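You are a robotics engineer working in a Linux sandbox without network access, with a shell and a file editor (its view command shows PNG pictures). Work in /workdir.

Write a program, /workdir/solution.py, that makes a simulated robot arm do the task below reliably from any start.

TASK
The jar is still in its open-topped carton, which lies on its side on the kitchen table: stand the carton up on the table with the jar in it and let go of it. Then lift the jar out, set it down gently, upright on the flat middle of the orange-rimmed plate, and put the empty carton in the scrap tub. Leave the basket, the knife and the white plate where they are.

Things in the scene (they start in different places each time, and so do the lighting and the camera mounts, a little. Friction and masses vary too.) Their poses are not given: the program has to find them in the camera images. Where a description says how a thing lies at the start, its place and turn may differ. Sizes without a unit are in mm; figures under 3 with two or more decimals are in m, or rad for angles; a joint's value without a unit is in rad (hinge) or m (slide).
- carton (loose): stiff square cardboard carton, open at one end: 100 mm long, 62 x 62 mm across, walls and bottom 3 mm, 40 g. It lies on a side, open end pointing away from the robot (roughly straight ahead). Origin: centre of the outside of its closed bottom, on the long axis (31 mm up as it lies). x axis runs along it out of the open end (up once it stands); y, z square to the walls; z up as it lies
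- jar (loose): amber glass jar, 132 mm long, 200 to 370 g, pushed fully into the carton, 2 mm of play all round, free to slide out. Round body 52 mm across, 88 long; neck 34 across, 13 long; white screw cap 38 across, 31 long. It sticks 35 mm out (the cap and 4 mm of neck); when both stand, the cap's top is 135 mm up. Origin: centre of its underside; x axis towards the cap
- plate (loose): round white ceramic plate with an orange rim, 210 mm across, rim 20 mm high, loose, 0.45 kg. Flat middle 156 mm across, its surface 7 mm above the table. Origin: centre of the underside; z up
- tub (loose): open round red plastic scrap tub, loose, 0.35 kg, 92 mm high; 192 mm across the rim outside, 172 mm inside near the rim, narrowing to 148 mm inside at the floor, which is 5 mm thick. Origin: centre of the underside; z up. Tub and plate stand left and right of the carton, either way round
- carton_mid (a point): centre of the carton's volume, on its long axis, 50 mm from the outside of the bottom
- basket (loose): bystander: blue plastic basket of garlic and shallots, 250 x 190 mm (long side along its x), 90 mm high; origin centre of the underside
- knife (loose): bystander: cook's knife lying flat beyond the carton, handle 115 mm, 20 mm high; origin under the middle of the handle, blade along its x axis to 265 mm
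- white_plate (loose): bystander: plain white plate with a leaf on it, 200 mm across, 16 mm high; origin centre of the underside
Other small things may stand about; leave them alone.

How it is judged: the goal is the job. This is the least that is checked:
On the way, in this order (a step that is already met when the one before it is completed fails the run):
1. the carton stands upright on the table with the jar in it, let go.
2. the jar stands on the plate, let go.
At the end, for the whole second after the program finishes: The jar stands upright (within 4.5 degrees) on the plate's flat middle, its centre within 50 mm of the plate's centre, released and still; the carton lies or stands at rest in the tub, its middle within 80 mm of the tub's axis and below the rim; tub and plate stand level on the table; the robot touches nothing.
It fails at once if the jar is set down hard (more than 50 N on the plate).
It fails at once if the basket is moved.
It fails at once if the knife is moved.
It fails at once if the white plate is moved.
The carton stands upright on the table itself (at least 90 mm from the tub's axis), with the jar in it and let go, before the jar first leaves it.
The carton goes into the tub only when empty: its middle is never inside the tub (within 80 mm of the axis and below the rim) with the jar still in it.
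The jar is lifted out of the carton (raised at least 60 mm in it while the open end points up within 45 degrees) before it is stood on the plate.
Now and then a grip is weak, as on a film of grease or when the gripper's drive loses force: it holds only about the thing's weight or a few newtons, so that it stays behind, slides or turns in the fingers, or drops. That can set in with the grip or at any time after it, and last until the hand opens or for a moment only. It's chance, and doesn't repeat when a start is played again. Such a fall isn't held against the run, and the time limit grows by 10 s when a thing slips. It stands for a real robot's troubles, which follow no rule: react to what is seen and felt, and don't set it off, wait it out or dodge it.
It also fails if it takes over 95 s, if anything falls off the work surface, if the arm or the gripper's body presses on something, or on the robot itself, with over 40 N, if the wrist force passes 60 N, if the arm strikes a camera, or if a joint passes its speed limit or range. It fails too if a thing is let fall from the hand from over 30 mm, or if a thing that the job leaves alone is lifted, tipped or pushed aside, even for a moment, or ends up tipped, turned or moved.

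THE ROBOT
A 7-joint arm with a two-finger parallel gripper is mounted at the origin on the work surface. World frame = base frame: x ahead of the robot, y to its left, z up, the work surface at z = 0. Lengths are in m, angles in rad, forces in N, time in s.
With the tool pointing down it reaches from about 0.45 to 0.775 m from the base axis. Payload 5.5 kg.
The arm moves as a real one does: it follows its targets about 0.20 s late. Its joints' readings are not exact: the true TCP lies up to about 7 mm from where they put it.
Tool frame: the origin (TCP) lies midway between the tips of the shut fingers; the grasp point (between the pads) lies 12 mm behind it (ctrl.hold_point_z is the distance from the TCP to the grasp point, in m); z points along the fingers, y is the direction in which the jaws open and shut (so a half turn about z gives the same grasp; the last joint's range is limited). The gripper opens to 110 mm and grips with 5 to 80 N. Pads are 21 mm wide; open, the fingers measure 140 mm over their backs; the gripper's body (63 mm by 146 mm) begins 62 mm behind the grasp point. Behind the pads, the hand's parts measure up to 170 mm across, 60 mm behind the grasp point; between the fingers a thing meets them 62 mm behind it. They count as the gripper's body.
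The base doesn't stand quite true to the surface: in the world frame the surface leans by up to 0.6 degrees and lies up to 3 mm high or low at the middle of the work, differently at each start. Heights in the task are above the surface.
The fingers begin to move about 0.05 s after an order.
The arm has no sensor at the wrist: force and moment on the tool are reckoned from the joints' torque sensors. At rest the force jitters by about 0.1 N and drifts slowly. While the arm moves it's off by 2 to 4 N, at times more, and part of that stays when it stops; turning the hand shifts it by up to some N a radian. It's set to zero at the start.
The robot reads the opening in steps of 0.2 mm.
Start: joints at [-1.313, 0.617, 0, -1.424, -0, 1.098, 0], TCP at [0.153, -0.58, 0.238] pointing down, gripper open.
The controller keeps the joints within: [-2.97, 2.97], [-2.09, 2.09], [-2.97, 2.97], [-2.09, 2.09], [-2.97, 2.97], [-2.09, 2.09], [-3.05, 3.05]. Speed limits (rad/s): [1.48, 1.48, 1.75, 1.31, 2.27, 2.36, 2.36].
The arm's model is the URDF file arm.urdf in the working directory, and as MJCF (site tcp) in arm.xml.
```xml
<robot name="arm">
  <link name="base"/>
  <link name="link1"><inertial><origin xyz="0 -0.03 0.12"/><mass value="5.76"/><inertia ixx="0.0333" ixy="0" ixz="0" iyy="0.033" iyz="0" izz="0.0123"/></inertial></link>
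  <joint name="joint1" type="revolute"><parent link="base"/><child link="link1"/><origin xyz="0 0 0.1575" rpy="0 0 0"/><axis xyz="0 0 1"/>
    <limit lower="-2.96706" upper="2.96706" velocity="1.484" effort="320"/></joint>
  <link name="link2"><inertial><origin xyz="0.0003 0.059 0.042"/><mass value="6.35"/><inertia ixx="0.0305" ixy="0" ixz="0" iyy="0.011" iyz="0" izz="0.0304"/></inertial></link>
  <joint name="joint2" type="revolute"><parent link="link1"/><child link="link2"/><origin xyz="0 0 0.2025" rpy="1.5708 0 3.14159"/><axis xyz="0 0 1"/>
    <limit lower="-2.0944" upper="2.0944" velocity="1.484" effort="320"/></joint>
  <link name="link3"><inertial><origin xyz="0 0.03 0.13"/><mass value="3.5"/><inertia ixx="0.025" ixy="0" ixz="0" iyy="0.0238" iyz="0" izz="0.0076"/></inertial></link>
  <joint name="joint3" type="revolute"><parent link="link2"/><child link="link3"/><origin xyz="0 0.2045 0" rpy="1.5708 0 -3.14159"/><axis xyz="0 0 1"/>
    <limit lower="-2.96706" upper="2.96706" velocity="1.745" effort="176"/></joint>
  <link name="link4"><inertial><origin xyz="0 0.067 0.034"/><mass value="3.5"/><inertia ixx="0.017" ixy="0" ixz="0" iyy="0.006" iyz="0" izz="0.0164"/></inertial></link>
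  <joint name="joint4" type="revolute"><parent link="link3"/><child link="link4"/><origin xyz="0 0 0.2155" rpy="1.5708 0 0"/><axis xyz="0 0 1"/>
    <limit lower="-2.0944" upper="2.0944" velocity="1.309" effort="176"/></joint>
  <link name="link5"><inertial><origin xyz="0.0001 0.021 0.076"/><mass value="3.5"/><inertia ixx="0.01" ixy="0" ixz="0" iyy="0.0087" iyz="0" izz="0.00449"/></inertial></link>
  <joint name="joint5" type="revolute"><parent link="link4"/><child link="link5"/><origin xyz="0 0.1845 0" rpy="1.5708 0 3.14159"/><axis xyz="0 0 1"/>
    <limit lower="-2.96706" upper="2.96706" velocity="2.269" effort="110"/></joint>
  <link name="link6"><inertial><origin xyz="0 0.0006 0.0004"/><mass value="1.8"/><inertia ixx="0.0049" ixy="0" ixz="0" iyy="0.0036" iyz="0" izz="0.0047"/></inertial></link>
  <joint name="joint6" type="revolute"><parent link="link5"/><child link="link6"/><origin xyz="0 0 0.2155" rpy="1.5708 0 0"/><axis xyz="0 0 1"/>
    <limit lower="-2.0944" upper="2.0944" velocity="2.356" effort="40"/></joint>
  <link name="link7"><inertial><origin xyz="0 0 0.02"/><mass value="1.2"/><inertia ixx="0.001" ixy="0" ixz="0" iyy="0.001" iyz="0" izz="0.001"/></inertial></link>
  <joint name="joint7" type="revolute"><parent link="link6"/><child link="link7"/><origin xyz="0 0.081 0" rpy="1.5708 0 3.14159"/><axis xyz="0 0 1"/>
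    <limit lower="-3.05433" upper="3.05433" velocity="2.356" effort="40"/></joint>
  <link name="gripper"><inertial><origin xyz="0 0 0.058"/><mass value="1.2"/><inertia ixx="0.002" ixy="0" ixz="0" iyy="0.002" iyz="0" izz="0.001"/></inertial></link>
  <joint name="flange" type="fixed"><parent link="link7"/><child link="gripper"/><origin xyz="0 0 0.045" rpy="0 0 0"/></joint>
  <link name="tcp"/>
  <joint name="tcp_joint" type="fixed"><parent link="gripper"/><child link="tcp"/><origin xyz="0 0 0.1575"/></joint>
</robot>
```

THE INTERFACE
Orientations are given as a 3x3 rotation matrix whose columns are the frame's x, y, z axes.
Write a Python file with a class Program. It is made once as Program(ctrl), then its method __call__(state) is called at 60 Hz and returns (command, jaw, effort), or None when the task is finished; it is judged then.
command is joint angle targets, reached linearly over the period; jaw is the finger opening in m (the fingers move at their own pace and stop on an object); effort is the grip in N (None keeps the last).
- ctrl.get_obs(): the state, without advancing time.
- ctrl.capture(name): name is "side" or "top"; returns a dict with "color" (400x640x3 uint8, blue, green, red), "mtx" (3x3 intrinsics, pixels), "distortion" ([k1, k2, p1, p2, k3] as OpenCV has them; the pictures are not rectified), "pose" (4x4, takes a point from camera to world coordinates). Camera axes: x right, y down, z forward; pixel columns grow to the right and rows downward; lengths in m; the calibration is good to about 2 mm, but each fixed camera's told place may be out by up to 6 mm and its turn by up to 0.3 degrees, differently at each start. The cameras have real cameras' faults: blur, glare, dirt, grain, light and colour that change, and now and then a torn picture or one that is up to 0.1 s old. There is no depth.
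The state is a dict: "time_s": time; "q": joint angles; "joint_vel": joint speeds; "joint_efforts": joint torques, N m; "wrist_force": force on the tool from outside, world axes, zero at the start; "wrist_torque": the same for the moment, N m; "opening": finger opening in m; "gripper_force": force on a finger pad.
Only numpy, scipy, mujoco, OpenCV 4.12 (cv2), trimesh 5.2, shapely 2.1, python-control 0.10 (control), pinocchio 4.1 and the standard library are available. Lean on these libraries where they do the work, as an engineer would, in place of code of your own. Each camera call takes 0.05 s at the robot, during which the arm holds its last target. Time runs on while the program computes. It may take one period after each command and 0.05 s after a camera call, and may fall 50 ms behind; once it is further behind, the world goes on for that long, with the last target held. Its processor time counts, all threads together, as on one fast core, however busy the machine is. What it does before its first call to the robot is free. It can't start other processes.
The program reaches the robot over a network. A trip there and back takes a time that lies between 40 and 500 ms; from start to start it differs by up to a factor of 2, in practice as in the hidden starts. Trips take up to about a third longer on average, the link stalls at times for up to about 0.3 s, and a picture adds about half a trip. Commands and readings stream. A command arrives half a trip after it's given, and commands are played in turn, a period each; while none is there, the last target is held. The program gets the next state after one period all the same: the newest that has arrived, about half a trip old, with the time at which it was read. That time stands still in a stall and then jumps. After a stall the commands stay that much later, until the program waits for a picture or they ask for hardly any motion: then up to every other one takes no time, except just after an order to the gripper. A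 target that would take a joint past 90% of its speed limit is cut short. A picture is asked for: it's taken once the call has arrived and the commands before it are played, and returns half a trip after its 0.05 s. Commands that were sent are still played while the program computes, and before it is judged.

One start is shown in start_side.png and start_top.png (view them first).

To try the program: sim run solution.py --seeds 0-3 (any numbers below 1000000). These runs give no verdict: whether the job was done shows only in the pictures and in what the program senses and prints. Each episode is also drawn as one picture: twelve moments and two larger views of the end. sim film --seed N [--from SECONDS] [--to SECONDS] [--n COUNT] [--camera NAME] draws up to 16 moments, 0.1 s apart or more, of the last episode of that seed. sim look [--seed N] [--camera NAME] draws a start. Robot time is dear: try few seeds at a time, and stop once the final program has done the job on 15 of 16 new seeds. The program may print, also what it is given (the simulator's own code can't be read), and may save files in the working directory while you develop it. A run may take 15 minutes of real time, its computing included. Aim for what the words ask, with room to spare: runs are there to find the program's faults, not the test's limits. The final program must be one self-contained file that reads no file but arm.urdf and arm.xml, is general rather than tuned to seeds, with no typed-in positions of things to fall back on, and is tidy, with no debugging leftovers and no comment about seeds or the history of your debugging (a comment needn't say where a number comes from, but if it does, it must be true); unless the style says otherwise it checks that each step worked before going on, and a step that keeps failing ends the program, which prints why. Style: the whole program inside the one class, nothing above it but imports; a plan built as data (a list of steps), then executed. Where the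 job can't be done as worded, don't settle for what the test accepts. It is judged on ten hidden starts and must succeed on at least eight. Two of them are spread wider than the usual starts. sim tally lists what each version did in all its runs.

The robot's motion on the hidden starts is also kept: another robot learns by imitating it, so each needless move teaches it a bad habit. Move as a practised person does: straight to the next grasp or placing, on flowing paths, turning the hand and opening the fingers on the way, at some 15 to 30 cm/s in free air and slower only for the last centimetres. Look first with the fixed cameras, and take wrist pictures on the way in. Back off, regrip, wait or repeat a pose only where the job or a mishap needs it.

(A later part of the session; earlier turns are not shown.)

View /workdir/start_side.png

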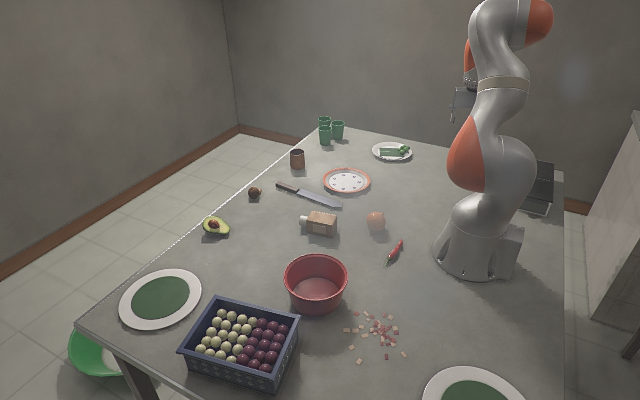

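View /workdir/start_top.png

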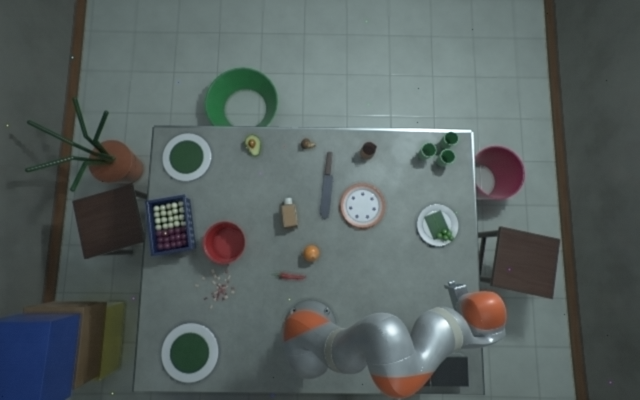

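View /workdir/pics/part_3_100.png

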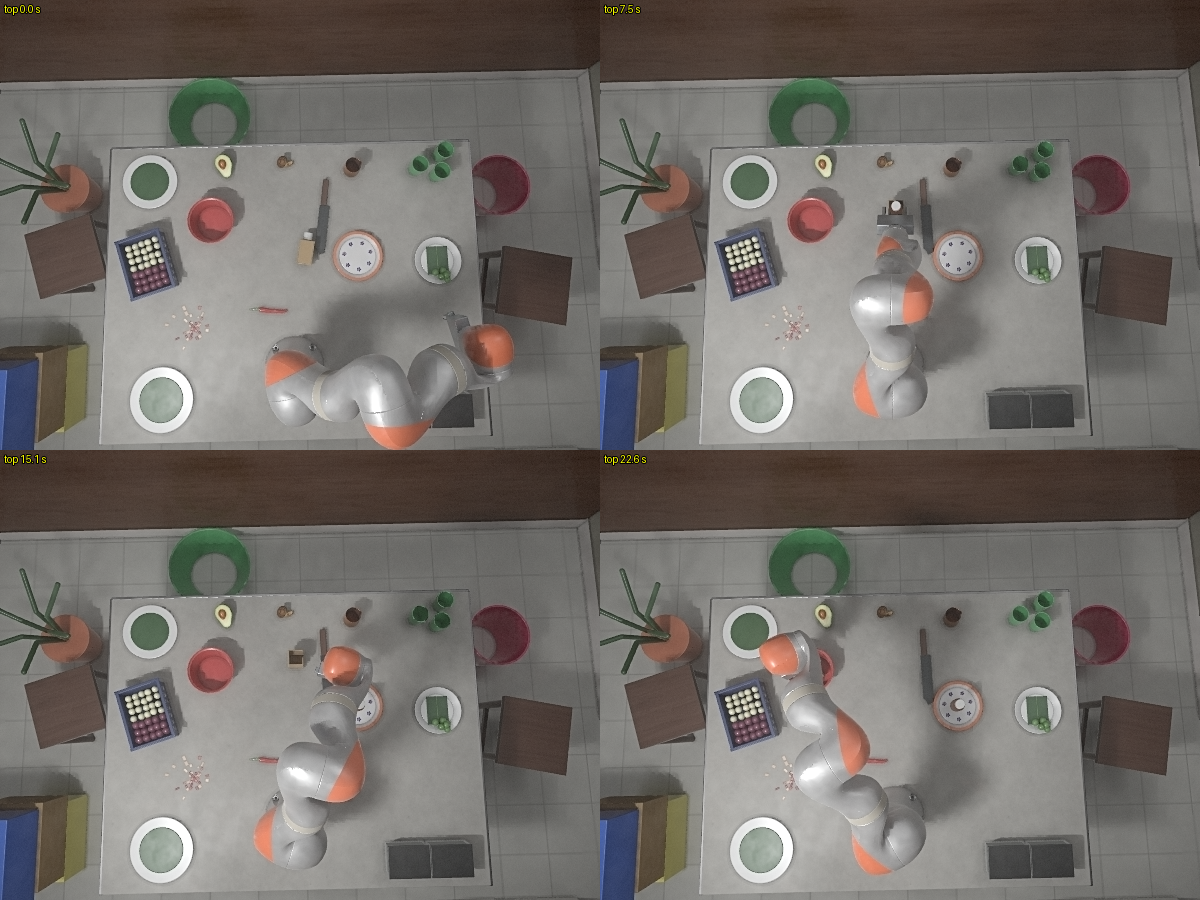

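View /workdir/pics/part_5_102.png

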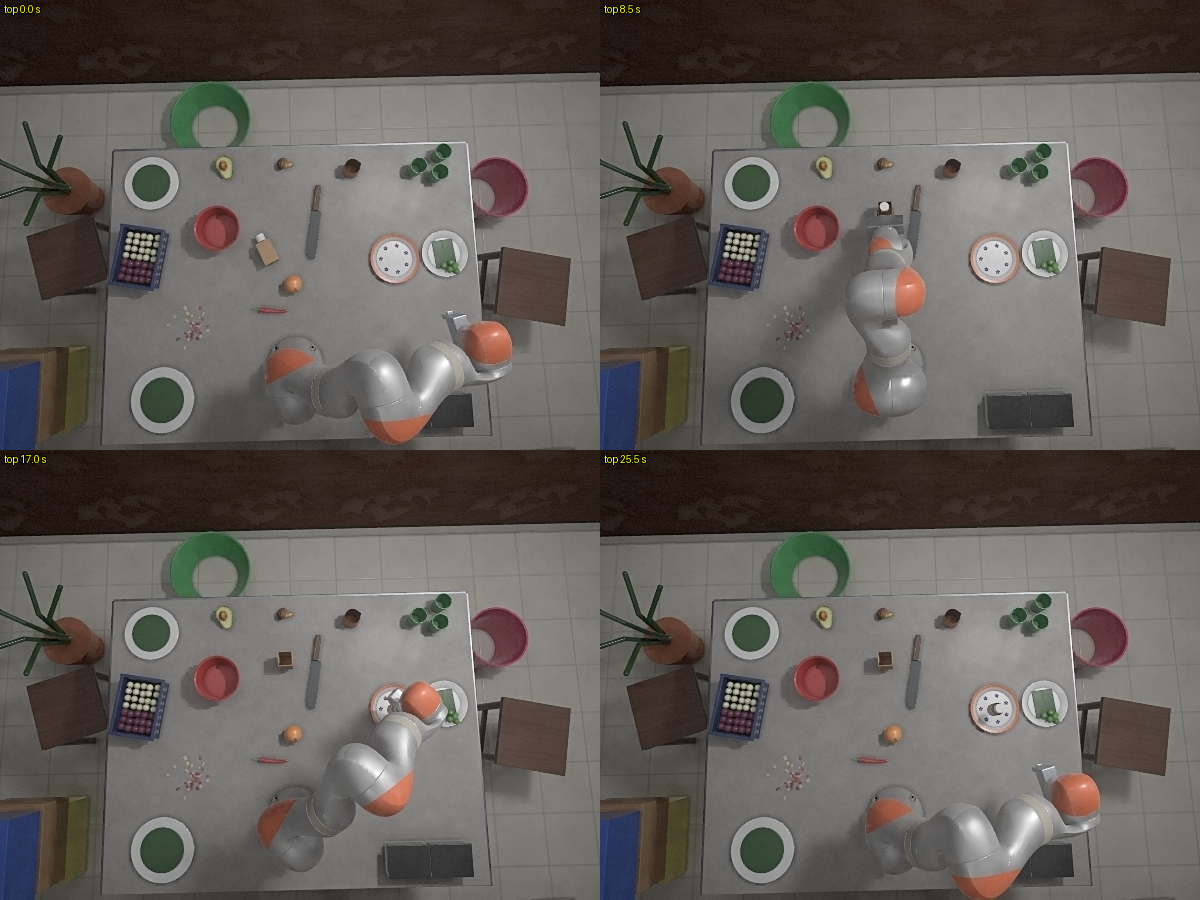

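```bash
cd /workdir && sim film --seed 100 --from 3.4 --to 5.6 --n 12 --camera side;  sim film --seed 100 --from 3.4 --to 5.6 --n 12 --camera top; cat solution.py dev/logger.py > dev/logged.py; sim run dev/logged.py --seeds 100,102; cat dev/trace.py dev/off.py; sim tally | tail -1
```

```text
picture: /workdir/pics/part_7_100.png
picture: /workdir/pics/part_8_100.png
seed 100: ran (29.22 s, 0.39 s of it while the program computed)
  peaks (forces smoothed over 0.04 s; joint_speed as a share of its limit): {'wrist_N': 23.14, 'joint_speed': 0.69}
  printed:
    log 17641773050
     upright z 77.9 table 4.1 shift [ 1.6 12.3] views 1 [ 0.656 -0.02  -0.03   1.571]
    9.7 s, put the jar on the plate: the load slipped out of the fingers
     found {'carton': [0.656, -0.02, -0.03, 1.571], 'jar': [0.656, -0.016, -0.03, 1.571]} True
     landed jar dz -0.8
     jar agreement 0.80
     landed carton dz -0.6
     jar agreement 0.68
     tub score 47.8
    Done: the jar stands on the plate and the carton is in the tub.
      0.0:survey 0.0:grasp_to_turn 4.0:turn_upright 7.0:leave_standing 7.4:grasp_from_above 9.1:carry_to 9.7:survey 12.1:grasp_from_above 15.7:carry_to 19.8:release 20.0:check_jar_on_plate 20.0:grasp_from_above 23.0:carry_to 26.4:release 26.6:withdraw 27.5:check_carton_in_tub
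seed 102: ran (25.56 s, 0.57 s of it while the program computed)
  peaks (forces smoothed over 0.04 s; joint_speed as a share of its limit): {'wrist_N': 24.31, 'joint_speed': 0.69}
  printed:
    log 17641761153
     upright z 76.5 table 0.2 shift [-5.3 -7. ] views 1 [0.66  0.025 0.038 1.571]
     landed jar dz -4.5
     jar agreement 0.30
     jar agreement 0.30
    16.2 s, put the jar on the plate: the jar is not seen standing on the plate
     jar agreement 0.25
    19.4 s, find the things: the jar is not seen
     jar agreement 0.25
    20.8 s, find the things: the jar is not seen
     jar agreement 0.26
    22.3 s, find the things: the jar is not seen
     jar agreement 0.25
    23.8 s, find the things: the jar is not seen
    Stopping: could not find the things in 4 tries.
      0.0:survey 0.0:grasp_to_turn 4.8:turn_upright 8.1:leave_standing 8.6:grasp_from_above 10.3:carry_to 15.9:release 16.2:check_jar_on_plate 16.2:survey 19.4:survey 20.8:survey 22.3:survey
seed 100 drawn, picture: /workdir/pics/film_118_100.png
seed 102 drawn, picture: /workdir/pics/film_118_102.png
2 run
import sys,pickle,numpy as np,mujoco,glob
m=mujoco.MjModel.from_xml_path('arm.xml');d=mujoco.MjData(m)
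def fk(q):
    d.qpos[:]=q;mujoco.mj_kinematics(m,d);R=d.site_xmat[0].reshape(3,3);return (d.site_xpos[0]-.0125*R[:,2])*1000
log,pics=pickle.load(open(glob.glob('data/run_*%s.pkl'%sys.argv[1])[0],'rb'))
step=int(sys.argv[2]); a,b=(float(sys.argv[3]),float(sys.argv[4])) if len(sys.argv)>3 else (0,999)
f=lambda v,p=1:' '.join(('%%6.%df'%p)%x for x in v)
for i,(s,c,tag,dt) in enumerate(log):
    if c and (i%step==0 or dt>.02) and a<=s['time_s']<=b: print('%5.2f %-8s cmd %s | %s F %s T %s o %.1f/%.0f g %.1f %s'%(s['time_s'],tag[:8],f(fk(c[0])),f(fk(s['q'])),f(s['wrist_force']),f(s['wrist_torque'],2),s['opening']*1e3,c[1]*1e3,s['gripper_force'],'cpu %.2f'%dt if dt>.02 else ''))
import sys,pickle,glob,numpy as np,time,cv2
sys.path.insert(0,'.')
from solution import Program
np.set_printoptions(precision=3,suppress=True)
ims=[];Q0=np.array([-1.313,.617,0,-1.424,0,1.098,0])
def mk(o):
    class C:
        hold_point_z=.0125
        capture=staticmethod(lambda n:o[n])
    return Program(C)
def draw(p,v,pic,things):
    im=cv2.resize(pic,None,fx=3,fy=3,interpolation=cv2.INTER_CUBIC)
    for sh,pl in things:
        for _,pts in p._posed(p.shapes[sh],pl): cv2.polylines(im,[cv2.convexHull((p._project(v,pts)*3+1).astype('i4'))],True,(0,255,255))
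    return im[360:870,600:1200] if v.name=='top' else im[400:910,720:1320]
if __name__=='__main__':
  for f in sorted(glob.glob('data/cap_*.pkl')):
    o=dict(pickle.load(open(f,'rb'))[:2]);p=mk(o);t=time.process_time();p(dict(q=Q0,time_s=0,wrist_force=[0,0,0],opening=.11));print('%.2f'%(time.process_time()-t),p.place['carton'],p.tub,p.plate,p.turn_legs[-1][0],p.shift['top'])
    e=p.turn_legs[-1][0]
    ims.append(draw(p,p.views[0],o['top']['color'],[('packed carton',p.place['carton']),('carton',np.r_[e[:2]+.009*p._unit(e[3]),e[3],p.UP])]))
  ims.append(ims[0]*0)
  cv2.imwrite('/tmp/a.png',np.vstack([np.hstack(ims[i:i+3]) for i in (0,3,6)]))
  for id in ('49071166','49054333','49054348'):
    log,pics=pickle.load(open(glob.glob('data/run_*%s.pkl'%id)[0],'rb'))
    o={n:d for n,d,_,_ in pics[:2]};p=mk(o);p.q=Q0;p._find_at_start()
    o.update({n:d for n,d,_,_ in pics[2:4]});p.q=pics[2][3];p.pose=p._hand_pose(p.q,0);p.pose[2]=p._forward(log[pics[2][2]][0]['q'])[0][2];p.grip=p.GRIPS['packed carton']
    list(p._check_upright('carton'));print(p.pose,p.place['jar'],p.table,p.shift,len(p.views),p._agreement(p.shapes['packed carton'][1:],p.place['jar']))
    o.update({n:d for n,d,_,_ in pics[4:6]});p.q=pics[4][3];t=time.process_time();p._find_again();print('  ',p.place,p.packed,time.process_time()-t,p._agreement(p.shapes['jar'],p.place['jar']))
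    ims+= [draw(p,v,o[v.name]['color'],p.place.items()) for v in p.views]
  cv2.imwrite('/tmp/b.png',np.vstack([np.hstack(ims[9::2]),np.hstack(ims[10::2])]))
version 17, dev/logged.py: 2 runs, on seeds 100,102; peak wrist force 24 N, highest fall 0 mm, largest shift of a thing to be left alone 37 mm
```

View /workdir/pics/part_7_100.png

```bash
cd /workdir && python dev/trace.py 17641773050 4 2.8 5.6; python dev/rows.py 17641773050:0 17641761153:0 17641761153:3 17641761153:7
```

View /tmp/a.png

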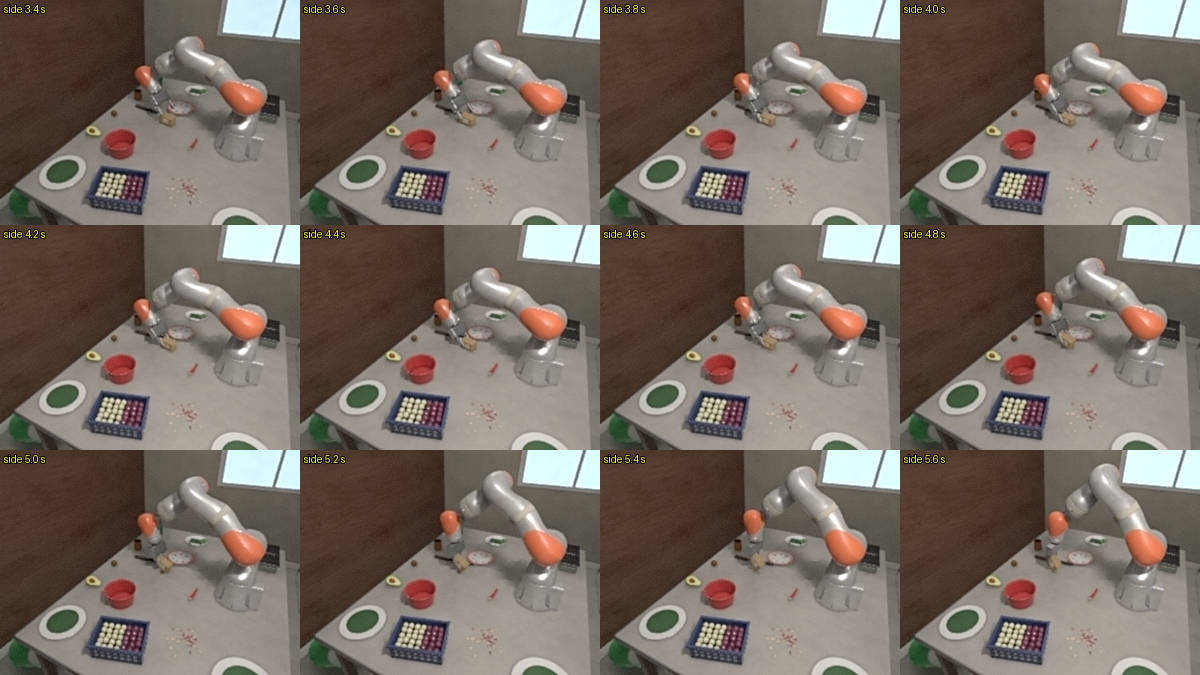

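```text
 2.83 grasp_to cmd  492.8 -112.0  110.2 |  476.4 -215.8  136.0 F    0.6    1.5   -0.2 T  -0.32  -0.77   0.01 o 110.0/110 g 0.0 
 2.88 grasp_to cmd  493.5  -94.7  105.2 |  479.7 -202.7  132.7 F    0.5    0.0   -0.2 T  -0.38  -0.78   0.00 o 110.0/110 g 0.0 
 2.96 grasp_to cmd  493.6  -81.1   98.6 |  484.0 -182.8  127.8 F    0.5    1.1    0.6 T  -0.27  -0.84  -0.01 o 110.0/110 g 0.0 
 3.03 grasp_to cmd  493.5  -73.6   90.1 |  487.6 -162.8  122.8 F    0.6    1.3    0.2 T  -0.27  -0.88  -0.00 o 110.0/110 g 0.0 
 3.10 grasp_to cmd  493.4  -71.4   80.9 |  490.1 -144.8  118.3 F    1.2    0.7   -1.3 T  -0.35  -0.95  -0.03 o 110.0/110 g 0.0 
 3.17 grasp_to cmd  493.4  -71.2   72.0 |  491.9 -127.0  113.7 F    1.3    0.5   -0.3 T  -0.31  -0.98  -0.05 o 110.0/110 g 0.0 
 3.23 grasp_to cmd  493.4  -71.2   63.3 |  493.1 -110.2  108.6 F    1.0    1.5    0.1 T  -0.24  -0.98  -0.07 o 110.0/110 g 0.0 
 3.30 grasp_to cmd  493.4  -71.2   54.9 |  493.7  -96.0  102.4 F    2.2    3.9   -0.1 T  -0.11  -1.07  -0.16 o 110.0/110 g 0.0 
 3.37 grasp_to cmd  493.4  -71.2   47.9 |  493.8  -85.7   95.1 F    0.7    4.4    0.3 T  -0.05  -1.01  -0.13 o 110.0/110 g 0.0 
 3.42 grasp_to cmd  493.3  -71.2   43.6 |  493.8  -79.9   88.1 F    0.7    3.5    0.3 T  -0.08  -1.05  -0.12 o 110.0/110 g 0.0 
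 3.48 grasp_to cmd  493.3  -71.2   42.2 |  493.8  -76.4   80.9 F    1.5    2.7   -0.1 T  -0.12  -1.08  -0.12 o 110.0/110 g 0.0 
 3.57 grasp_to cmd  493.3  -71.2   42.0 |  493.7  -73.6   70.3 F    1.5    2.3   -0.3 T  -0.14  -1.13  -0.11 o 110.0/110 g 0.0 
 3.62 grasp_to cmd  493.3  -71.2   42.0 |  493.7  -72.7   64.2 F   -0.0    1.5    0.7 T  -0.15  -1.03  -0.02 o 110.0/110 g 0.0 
 3.69 grasp_to cmd  493.3  -71.2   42.0 |  493.5  -72.0   56.0 F   -0.3    2.0   -0.8 T  -0.15  -1.06  -0.02 o 110.0/110 g 0.0 
 3.77 grasp_to cmd  493.3  -71.2   42.0 |  493.4  -71.6   49.9 F    1.2    1.6   -0.7 T  -0.16  -1.15  -0.06 o 110.0/0 g 0.0 
 3.83 grasp_to cmd  493.3  -71.2   42.0 |  493.3  -71.4   46.5 F    0.4    2.2   -0.5 T  -0.11  -1.08  -0.04 o 110.0/0 g 0.0 
 3.90 grasp_to cmd  493.3  -71.2   42.0 |  493.3  -71.3   44.4 F   -0.4    2.0   -0.0 T  -0.14  -1.02  -0.01 o 105.1/0 g 0.0 
 3.97 grasp_to cmd  493.3  -71.2   42.0 |  493.3  -71.3   43.3 F    0.1    2.6   -0.1 T  -0.10  -1.03  -0.03 o 84.1/0 g 0.0 
 4.03 turn_upr cmd  493.3  -71.2   42.0 |  493.4  -71.1   42.8 F    1.3    4.2    2.2 T   0.08  -0.67  -0.14 o 61.9/0 g 11.7 
 4.10 turn_upr cmd  493.3  -71.2   42.2 |  493.3  -71.2   42.7 F    1.6    3.7   11.8 T   0.39   0.35  -0.23 o 61.9/0 g 13.0 
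 4.16 turn_upr cmd  493.4  -71.2   43.8 |  493.3  -71.2   42.7 F    1.2    3.4   14.6 T   0.45   0.68  -0.21 o 61.9/0 g 13.0 
 4.23 turn_upr cmd  493.5  -71.2   48.1 |  493.3  -71.2   42.7 F    1.3    3.4   16.0 T   0.49   0.86  -0.20 o 61.9/0 g 13.0 
 4.29 turn_upr cmd  493.6  -71.2   55.2 |  493.3  -71.2   42.7 F    1.0    3.4   13.6 T   0.43   0.63  -0.21 o 61.9/0 g 13.0 
 4.37 turn_upr cmd  494.2  -71.1   63.2 |  493.3  -71.2   42.9 F   -0.7    3.0   -3.7 T  -0.12  -1.20  -0.05 o 61.9/0 g 13.0 
 4.43 turn_upr cmd  496.7  -70.3   70.1 |  493.3  -71.2   44.4 F    0.5    2.2   -4.8 T  -0.25  -1.58  -0.04 o 61.9/0 g 13.0 
 4.49 turn_upr cmd  501.9  -68.9   75.4 |  493.4  -71.2   47.5 F    0.9    1.3   -4.5 T  -0.29  -1.56  -0.04 o 61.9/0 g 13.0 
 4.57 turn_upr cmd  509.0  -66.8   79.5 |  493.9  -71.2   53.5 F    0.4    1.7   -4.7 T  -0.28  -1.45  -0.03 o 61.9/0 g 13.0 
 4.62 turn_upr cmd  516.7  -64.5   83.4 |  494.8  -71.0   58.9 F   -0.2    0.6   -4.8 T  -0.34  -1.35   0.01 o 61.9/0 g 13.0 
 4.70 turn_upr cmd  524.5  -62.1   87.3 |  497.6  -70.3   65.5 F   -0.2    0.3   -4.1 T  -0.32  -1.25   0.01 o 61.9/0 g 13.0 
 4.76 turn_upr cmd  532.2  -59.6   91.1 |  501.2  -69.2   70.2 F   -0.2    2.3   -2.4 T  -0.13  -1.17   0.01 o 61.9/0 g 13.0 
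 4.83 turn_upr cmd  539.9  -57.0   95.0 |  507.4  -67.4   75.4 F   -0.3    2.1   -3.0 T  -0.13  -1.07   0.01 o 61.9/0 g 13.0 
 4.89 turn_upr cmd  547.6  -54.4   98.9 |  513.0  -65.8   79.1 F    1.5    0.9   -3.5 T  -0.19  -1.09  -0.03 o 61.9/0 g 13.0 
 4.97 turn_upr cmd  555.3  -51.6  102.7 |  520.9  -63.3   83.6 F    0.8    1.4   -2.1 T  -0.08  -0.95  -0.02 o 61.9/0 g 13.0 
 5.02 turn_upr cmd  562.9  -48.8  106.2 |  526.4  -61.6   86.6 F   -0.2    1.4   -2.5 T  -0.05  -0.80   0.02 o 61.9/0 g 13.0 
 5.09 turn_upr cmd  570.3  -46.2  108.6 |  534.8  -58.9   90.9 F    1.5    1.5   -3.6 T  -0.03  -0.76  -0.03 o 61.9/0 g 13.0 
 5.17 turn_upr cmd  577.3  -43.9  109.3 |  543.4  -56.0   95.2 F    0.3    1.3   -2.7 T  -0.02  -0.54   0.02 o 61.9/0 g 13.0 
 5.22 turn_upr cmd  584.0  -41.9  108.7 |  550.1  -53.7   98.4 F    0.4    2.6   -2.4 T   0.09  -0.43   0.03 o 61.9/0 g 13.0 
 5.28 turn_upr cmd  590.6  -39.9  107.8 |  556.8  -51.3  101.3 F    0.9    2.8   -1.5 T   0.18  -0.36   0.04 o 61.9/0 g 13.0 
 5.36 turn_upr cmd  597.2  -37.9  106.8 |  565.2  -48.5  104.1 F    0.7    2.9   -3.1 T   0.13  -0.17   0.04 o 61.9/0 g 13.0 
 5.43 turn_upr cmd  603.9  -35.8  105.8 |  573.0  -45.9  105.6 F    0.9    1.9   -0.7 T   0.18  -0.09   0.02 o 61.9/0 g 13.0 
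 5.50 turn_upr cmd  610.5  -33.6  104.9 |  579.8  -43.8  105.9 F   -0.3    2.2   -0.9 T   0.19   0.11   0.07 o 61.9/0 g 13.0 
 5.57 turn_upr cmd  617.1  -31.4  103.9 |  586.5  -41.7  105.6 F    0.4    2.3   -1.7 T   0.20   0.23   0.07 o 61.9/0 g 13.0
```

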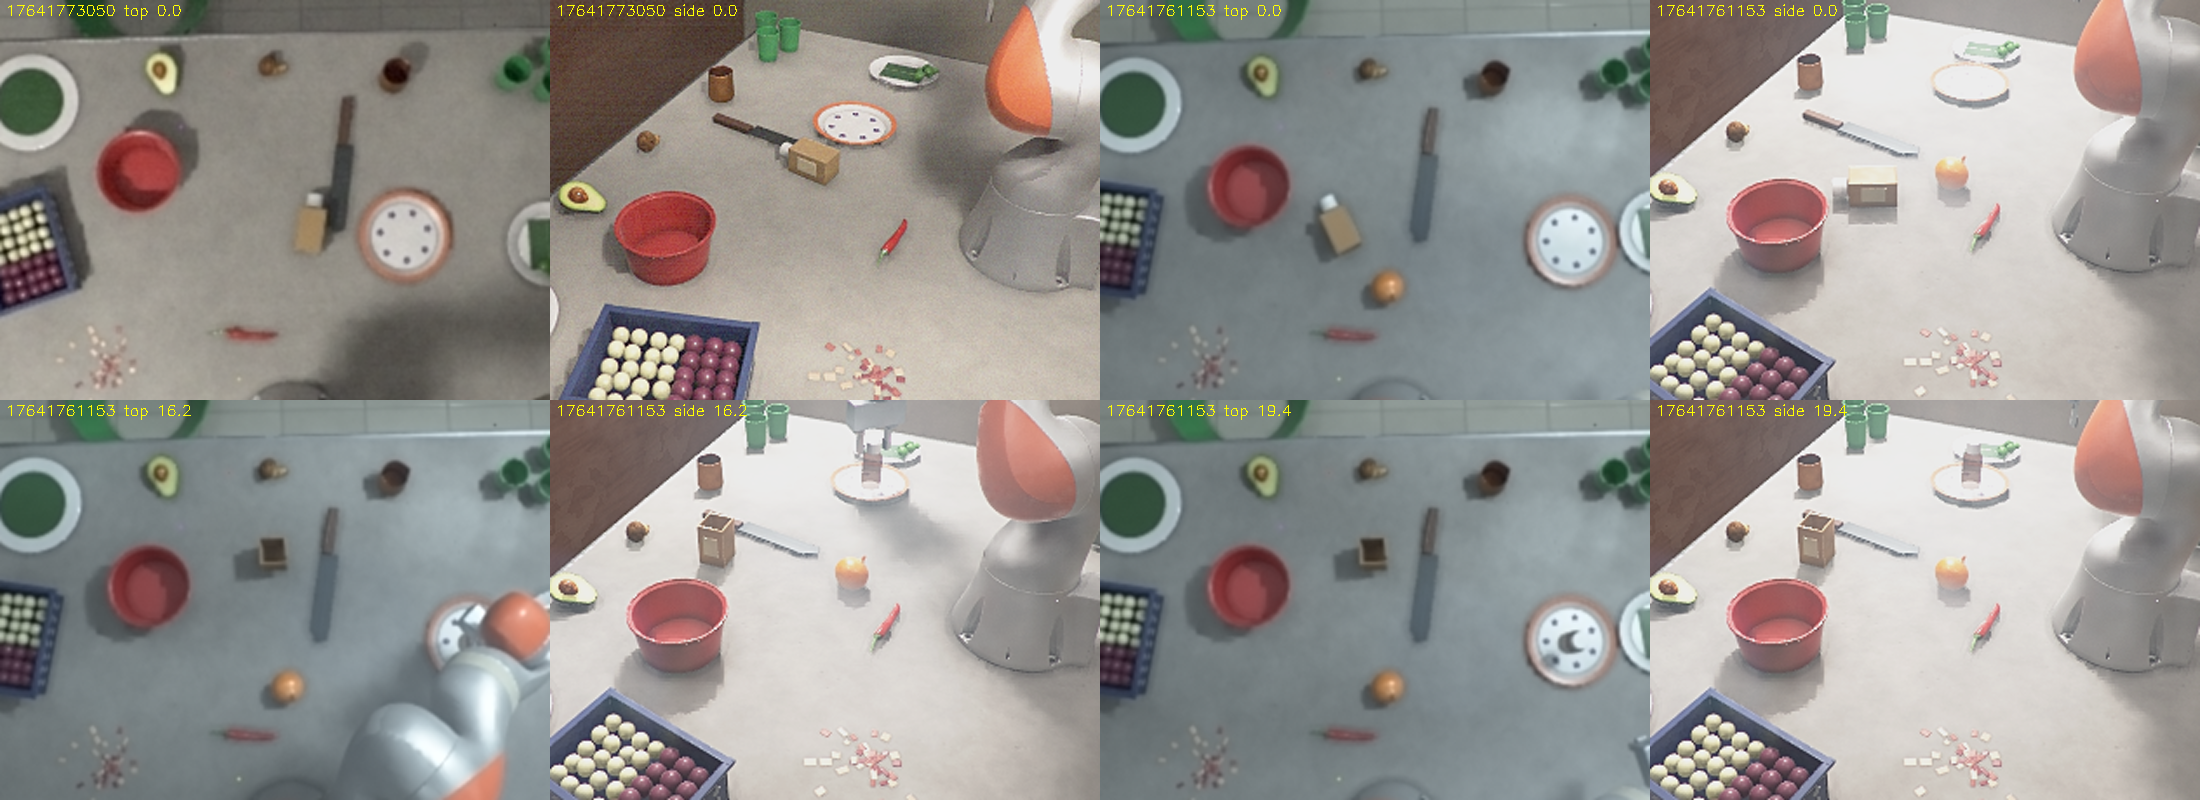

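```bash
cd /workdir && cat > dev/zoom.py <<'E'
import sys,subprocess,cv2,numpy as np
seed,cam,box=sys.argv[1],sys.argv[2],[int(v) for v in sys.argv[3].split(',')]
ims=[]
for a in sys.argv[4:]:
    a=float(a);f=subprocess.run(f'sim film --seed {seed} --from {a} --to {a+.3:.2f} --n 4 --camera {cam}',shell=True,capture_output=True,text=True).stdout.split()[-1]
    im=cv2.imread(f)
    for k in range(4):
        t=im[k//2*450:,k%2*600:][box[1]:box[3],box[0]:box[2]];t=cv2.resize(t,(480,int(480*t.shape[0]/t.shape[1])),interpolation=cv2.INTER_CUBIC);cv2.putText(t,'%.1f'%(a+.1*k),(4,14),0,.5,(0,255,255));ims.append(t)
cv2.imwrite('/tmp/a.png',np.vstack([np.hstack(ims[i:i+4]) for i in range(0,len(ims),4)]))
E
python dev/zoom.py 100 side 260,180,400,270 3.7 4.1 4.5 4.9
```

View /tmp/a.png

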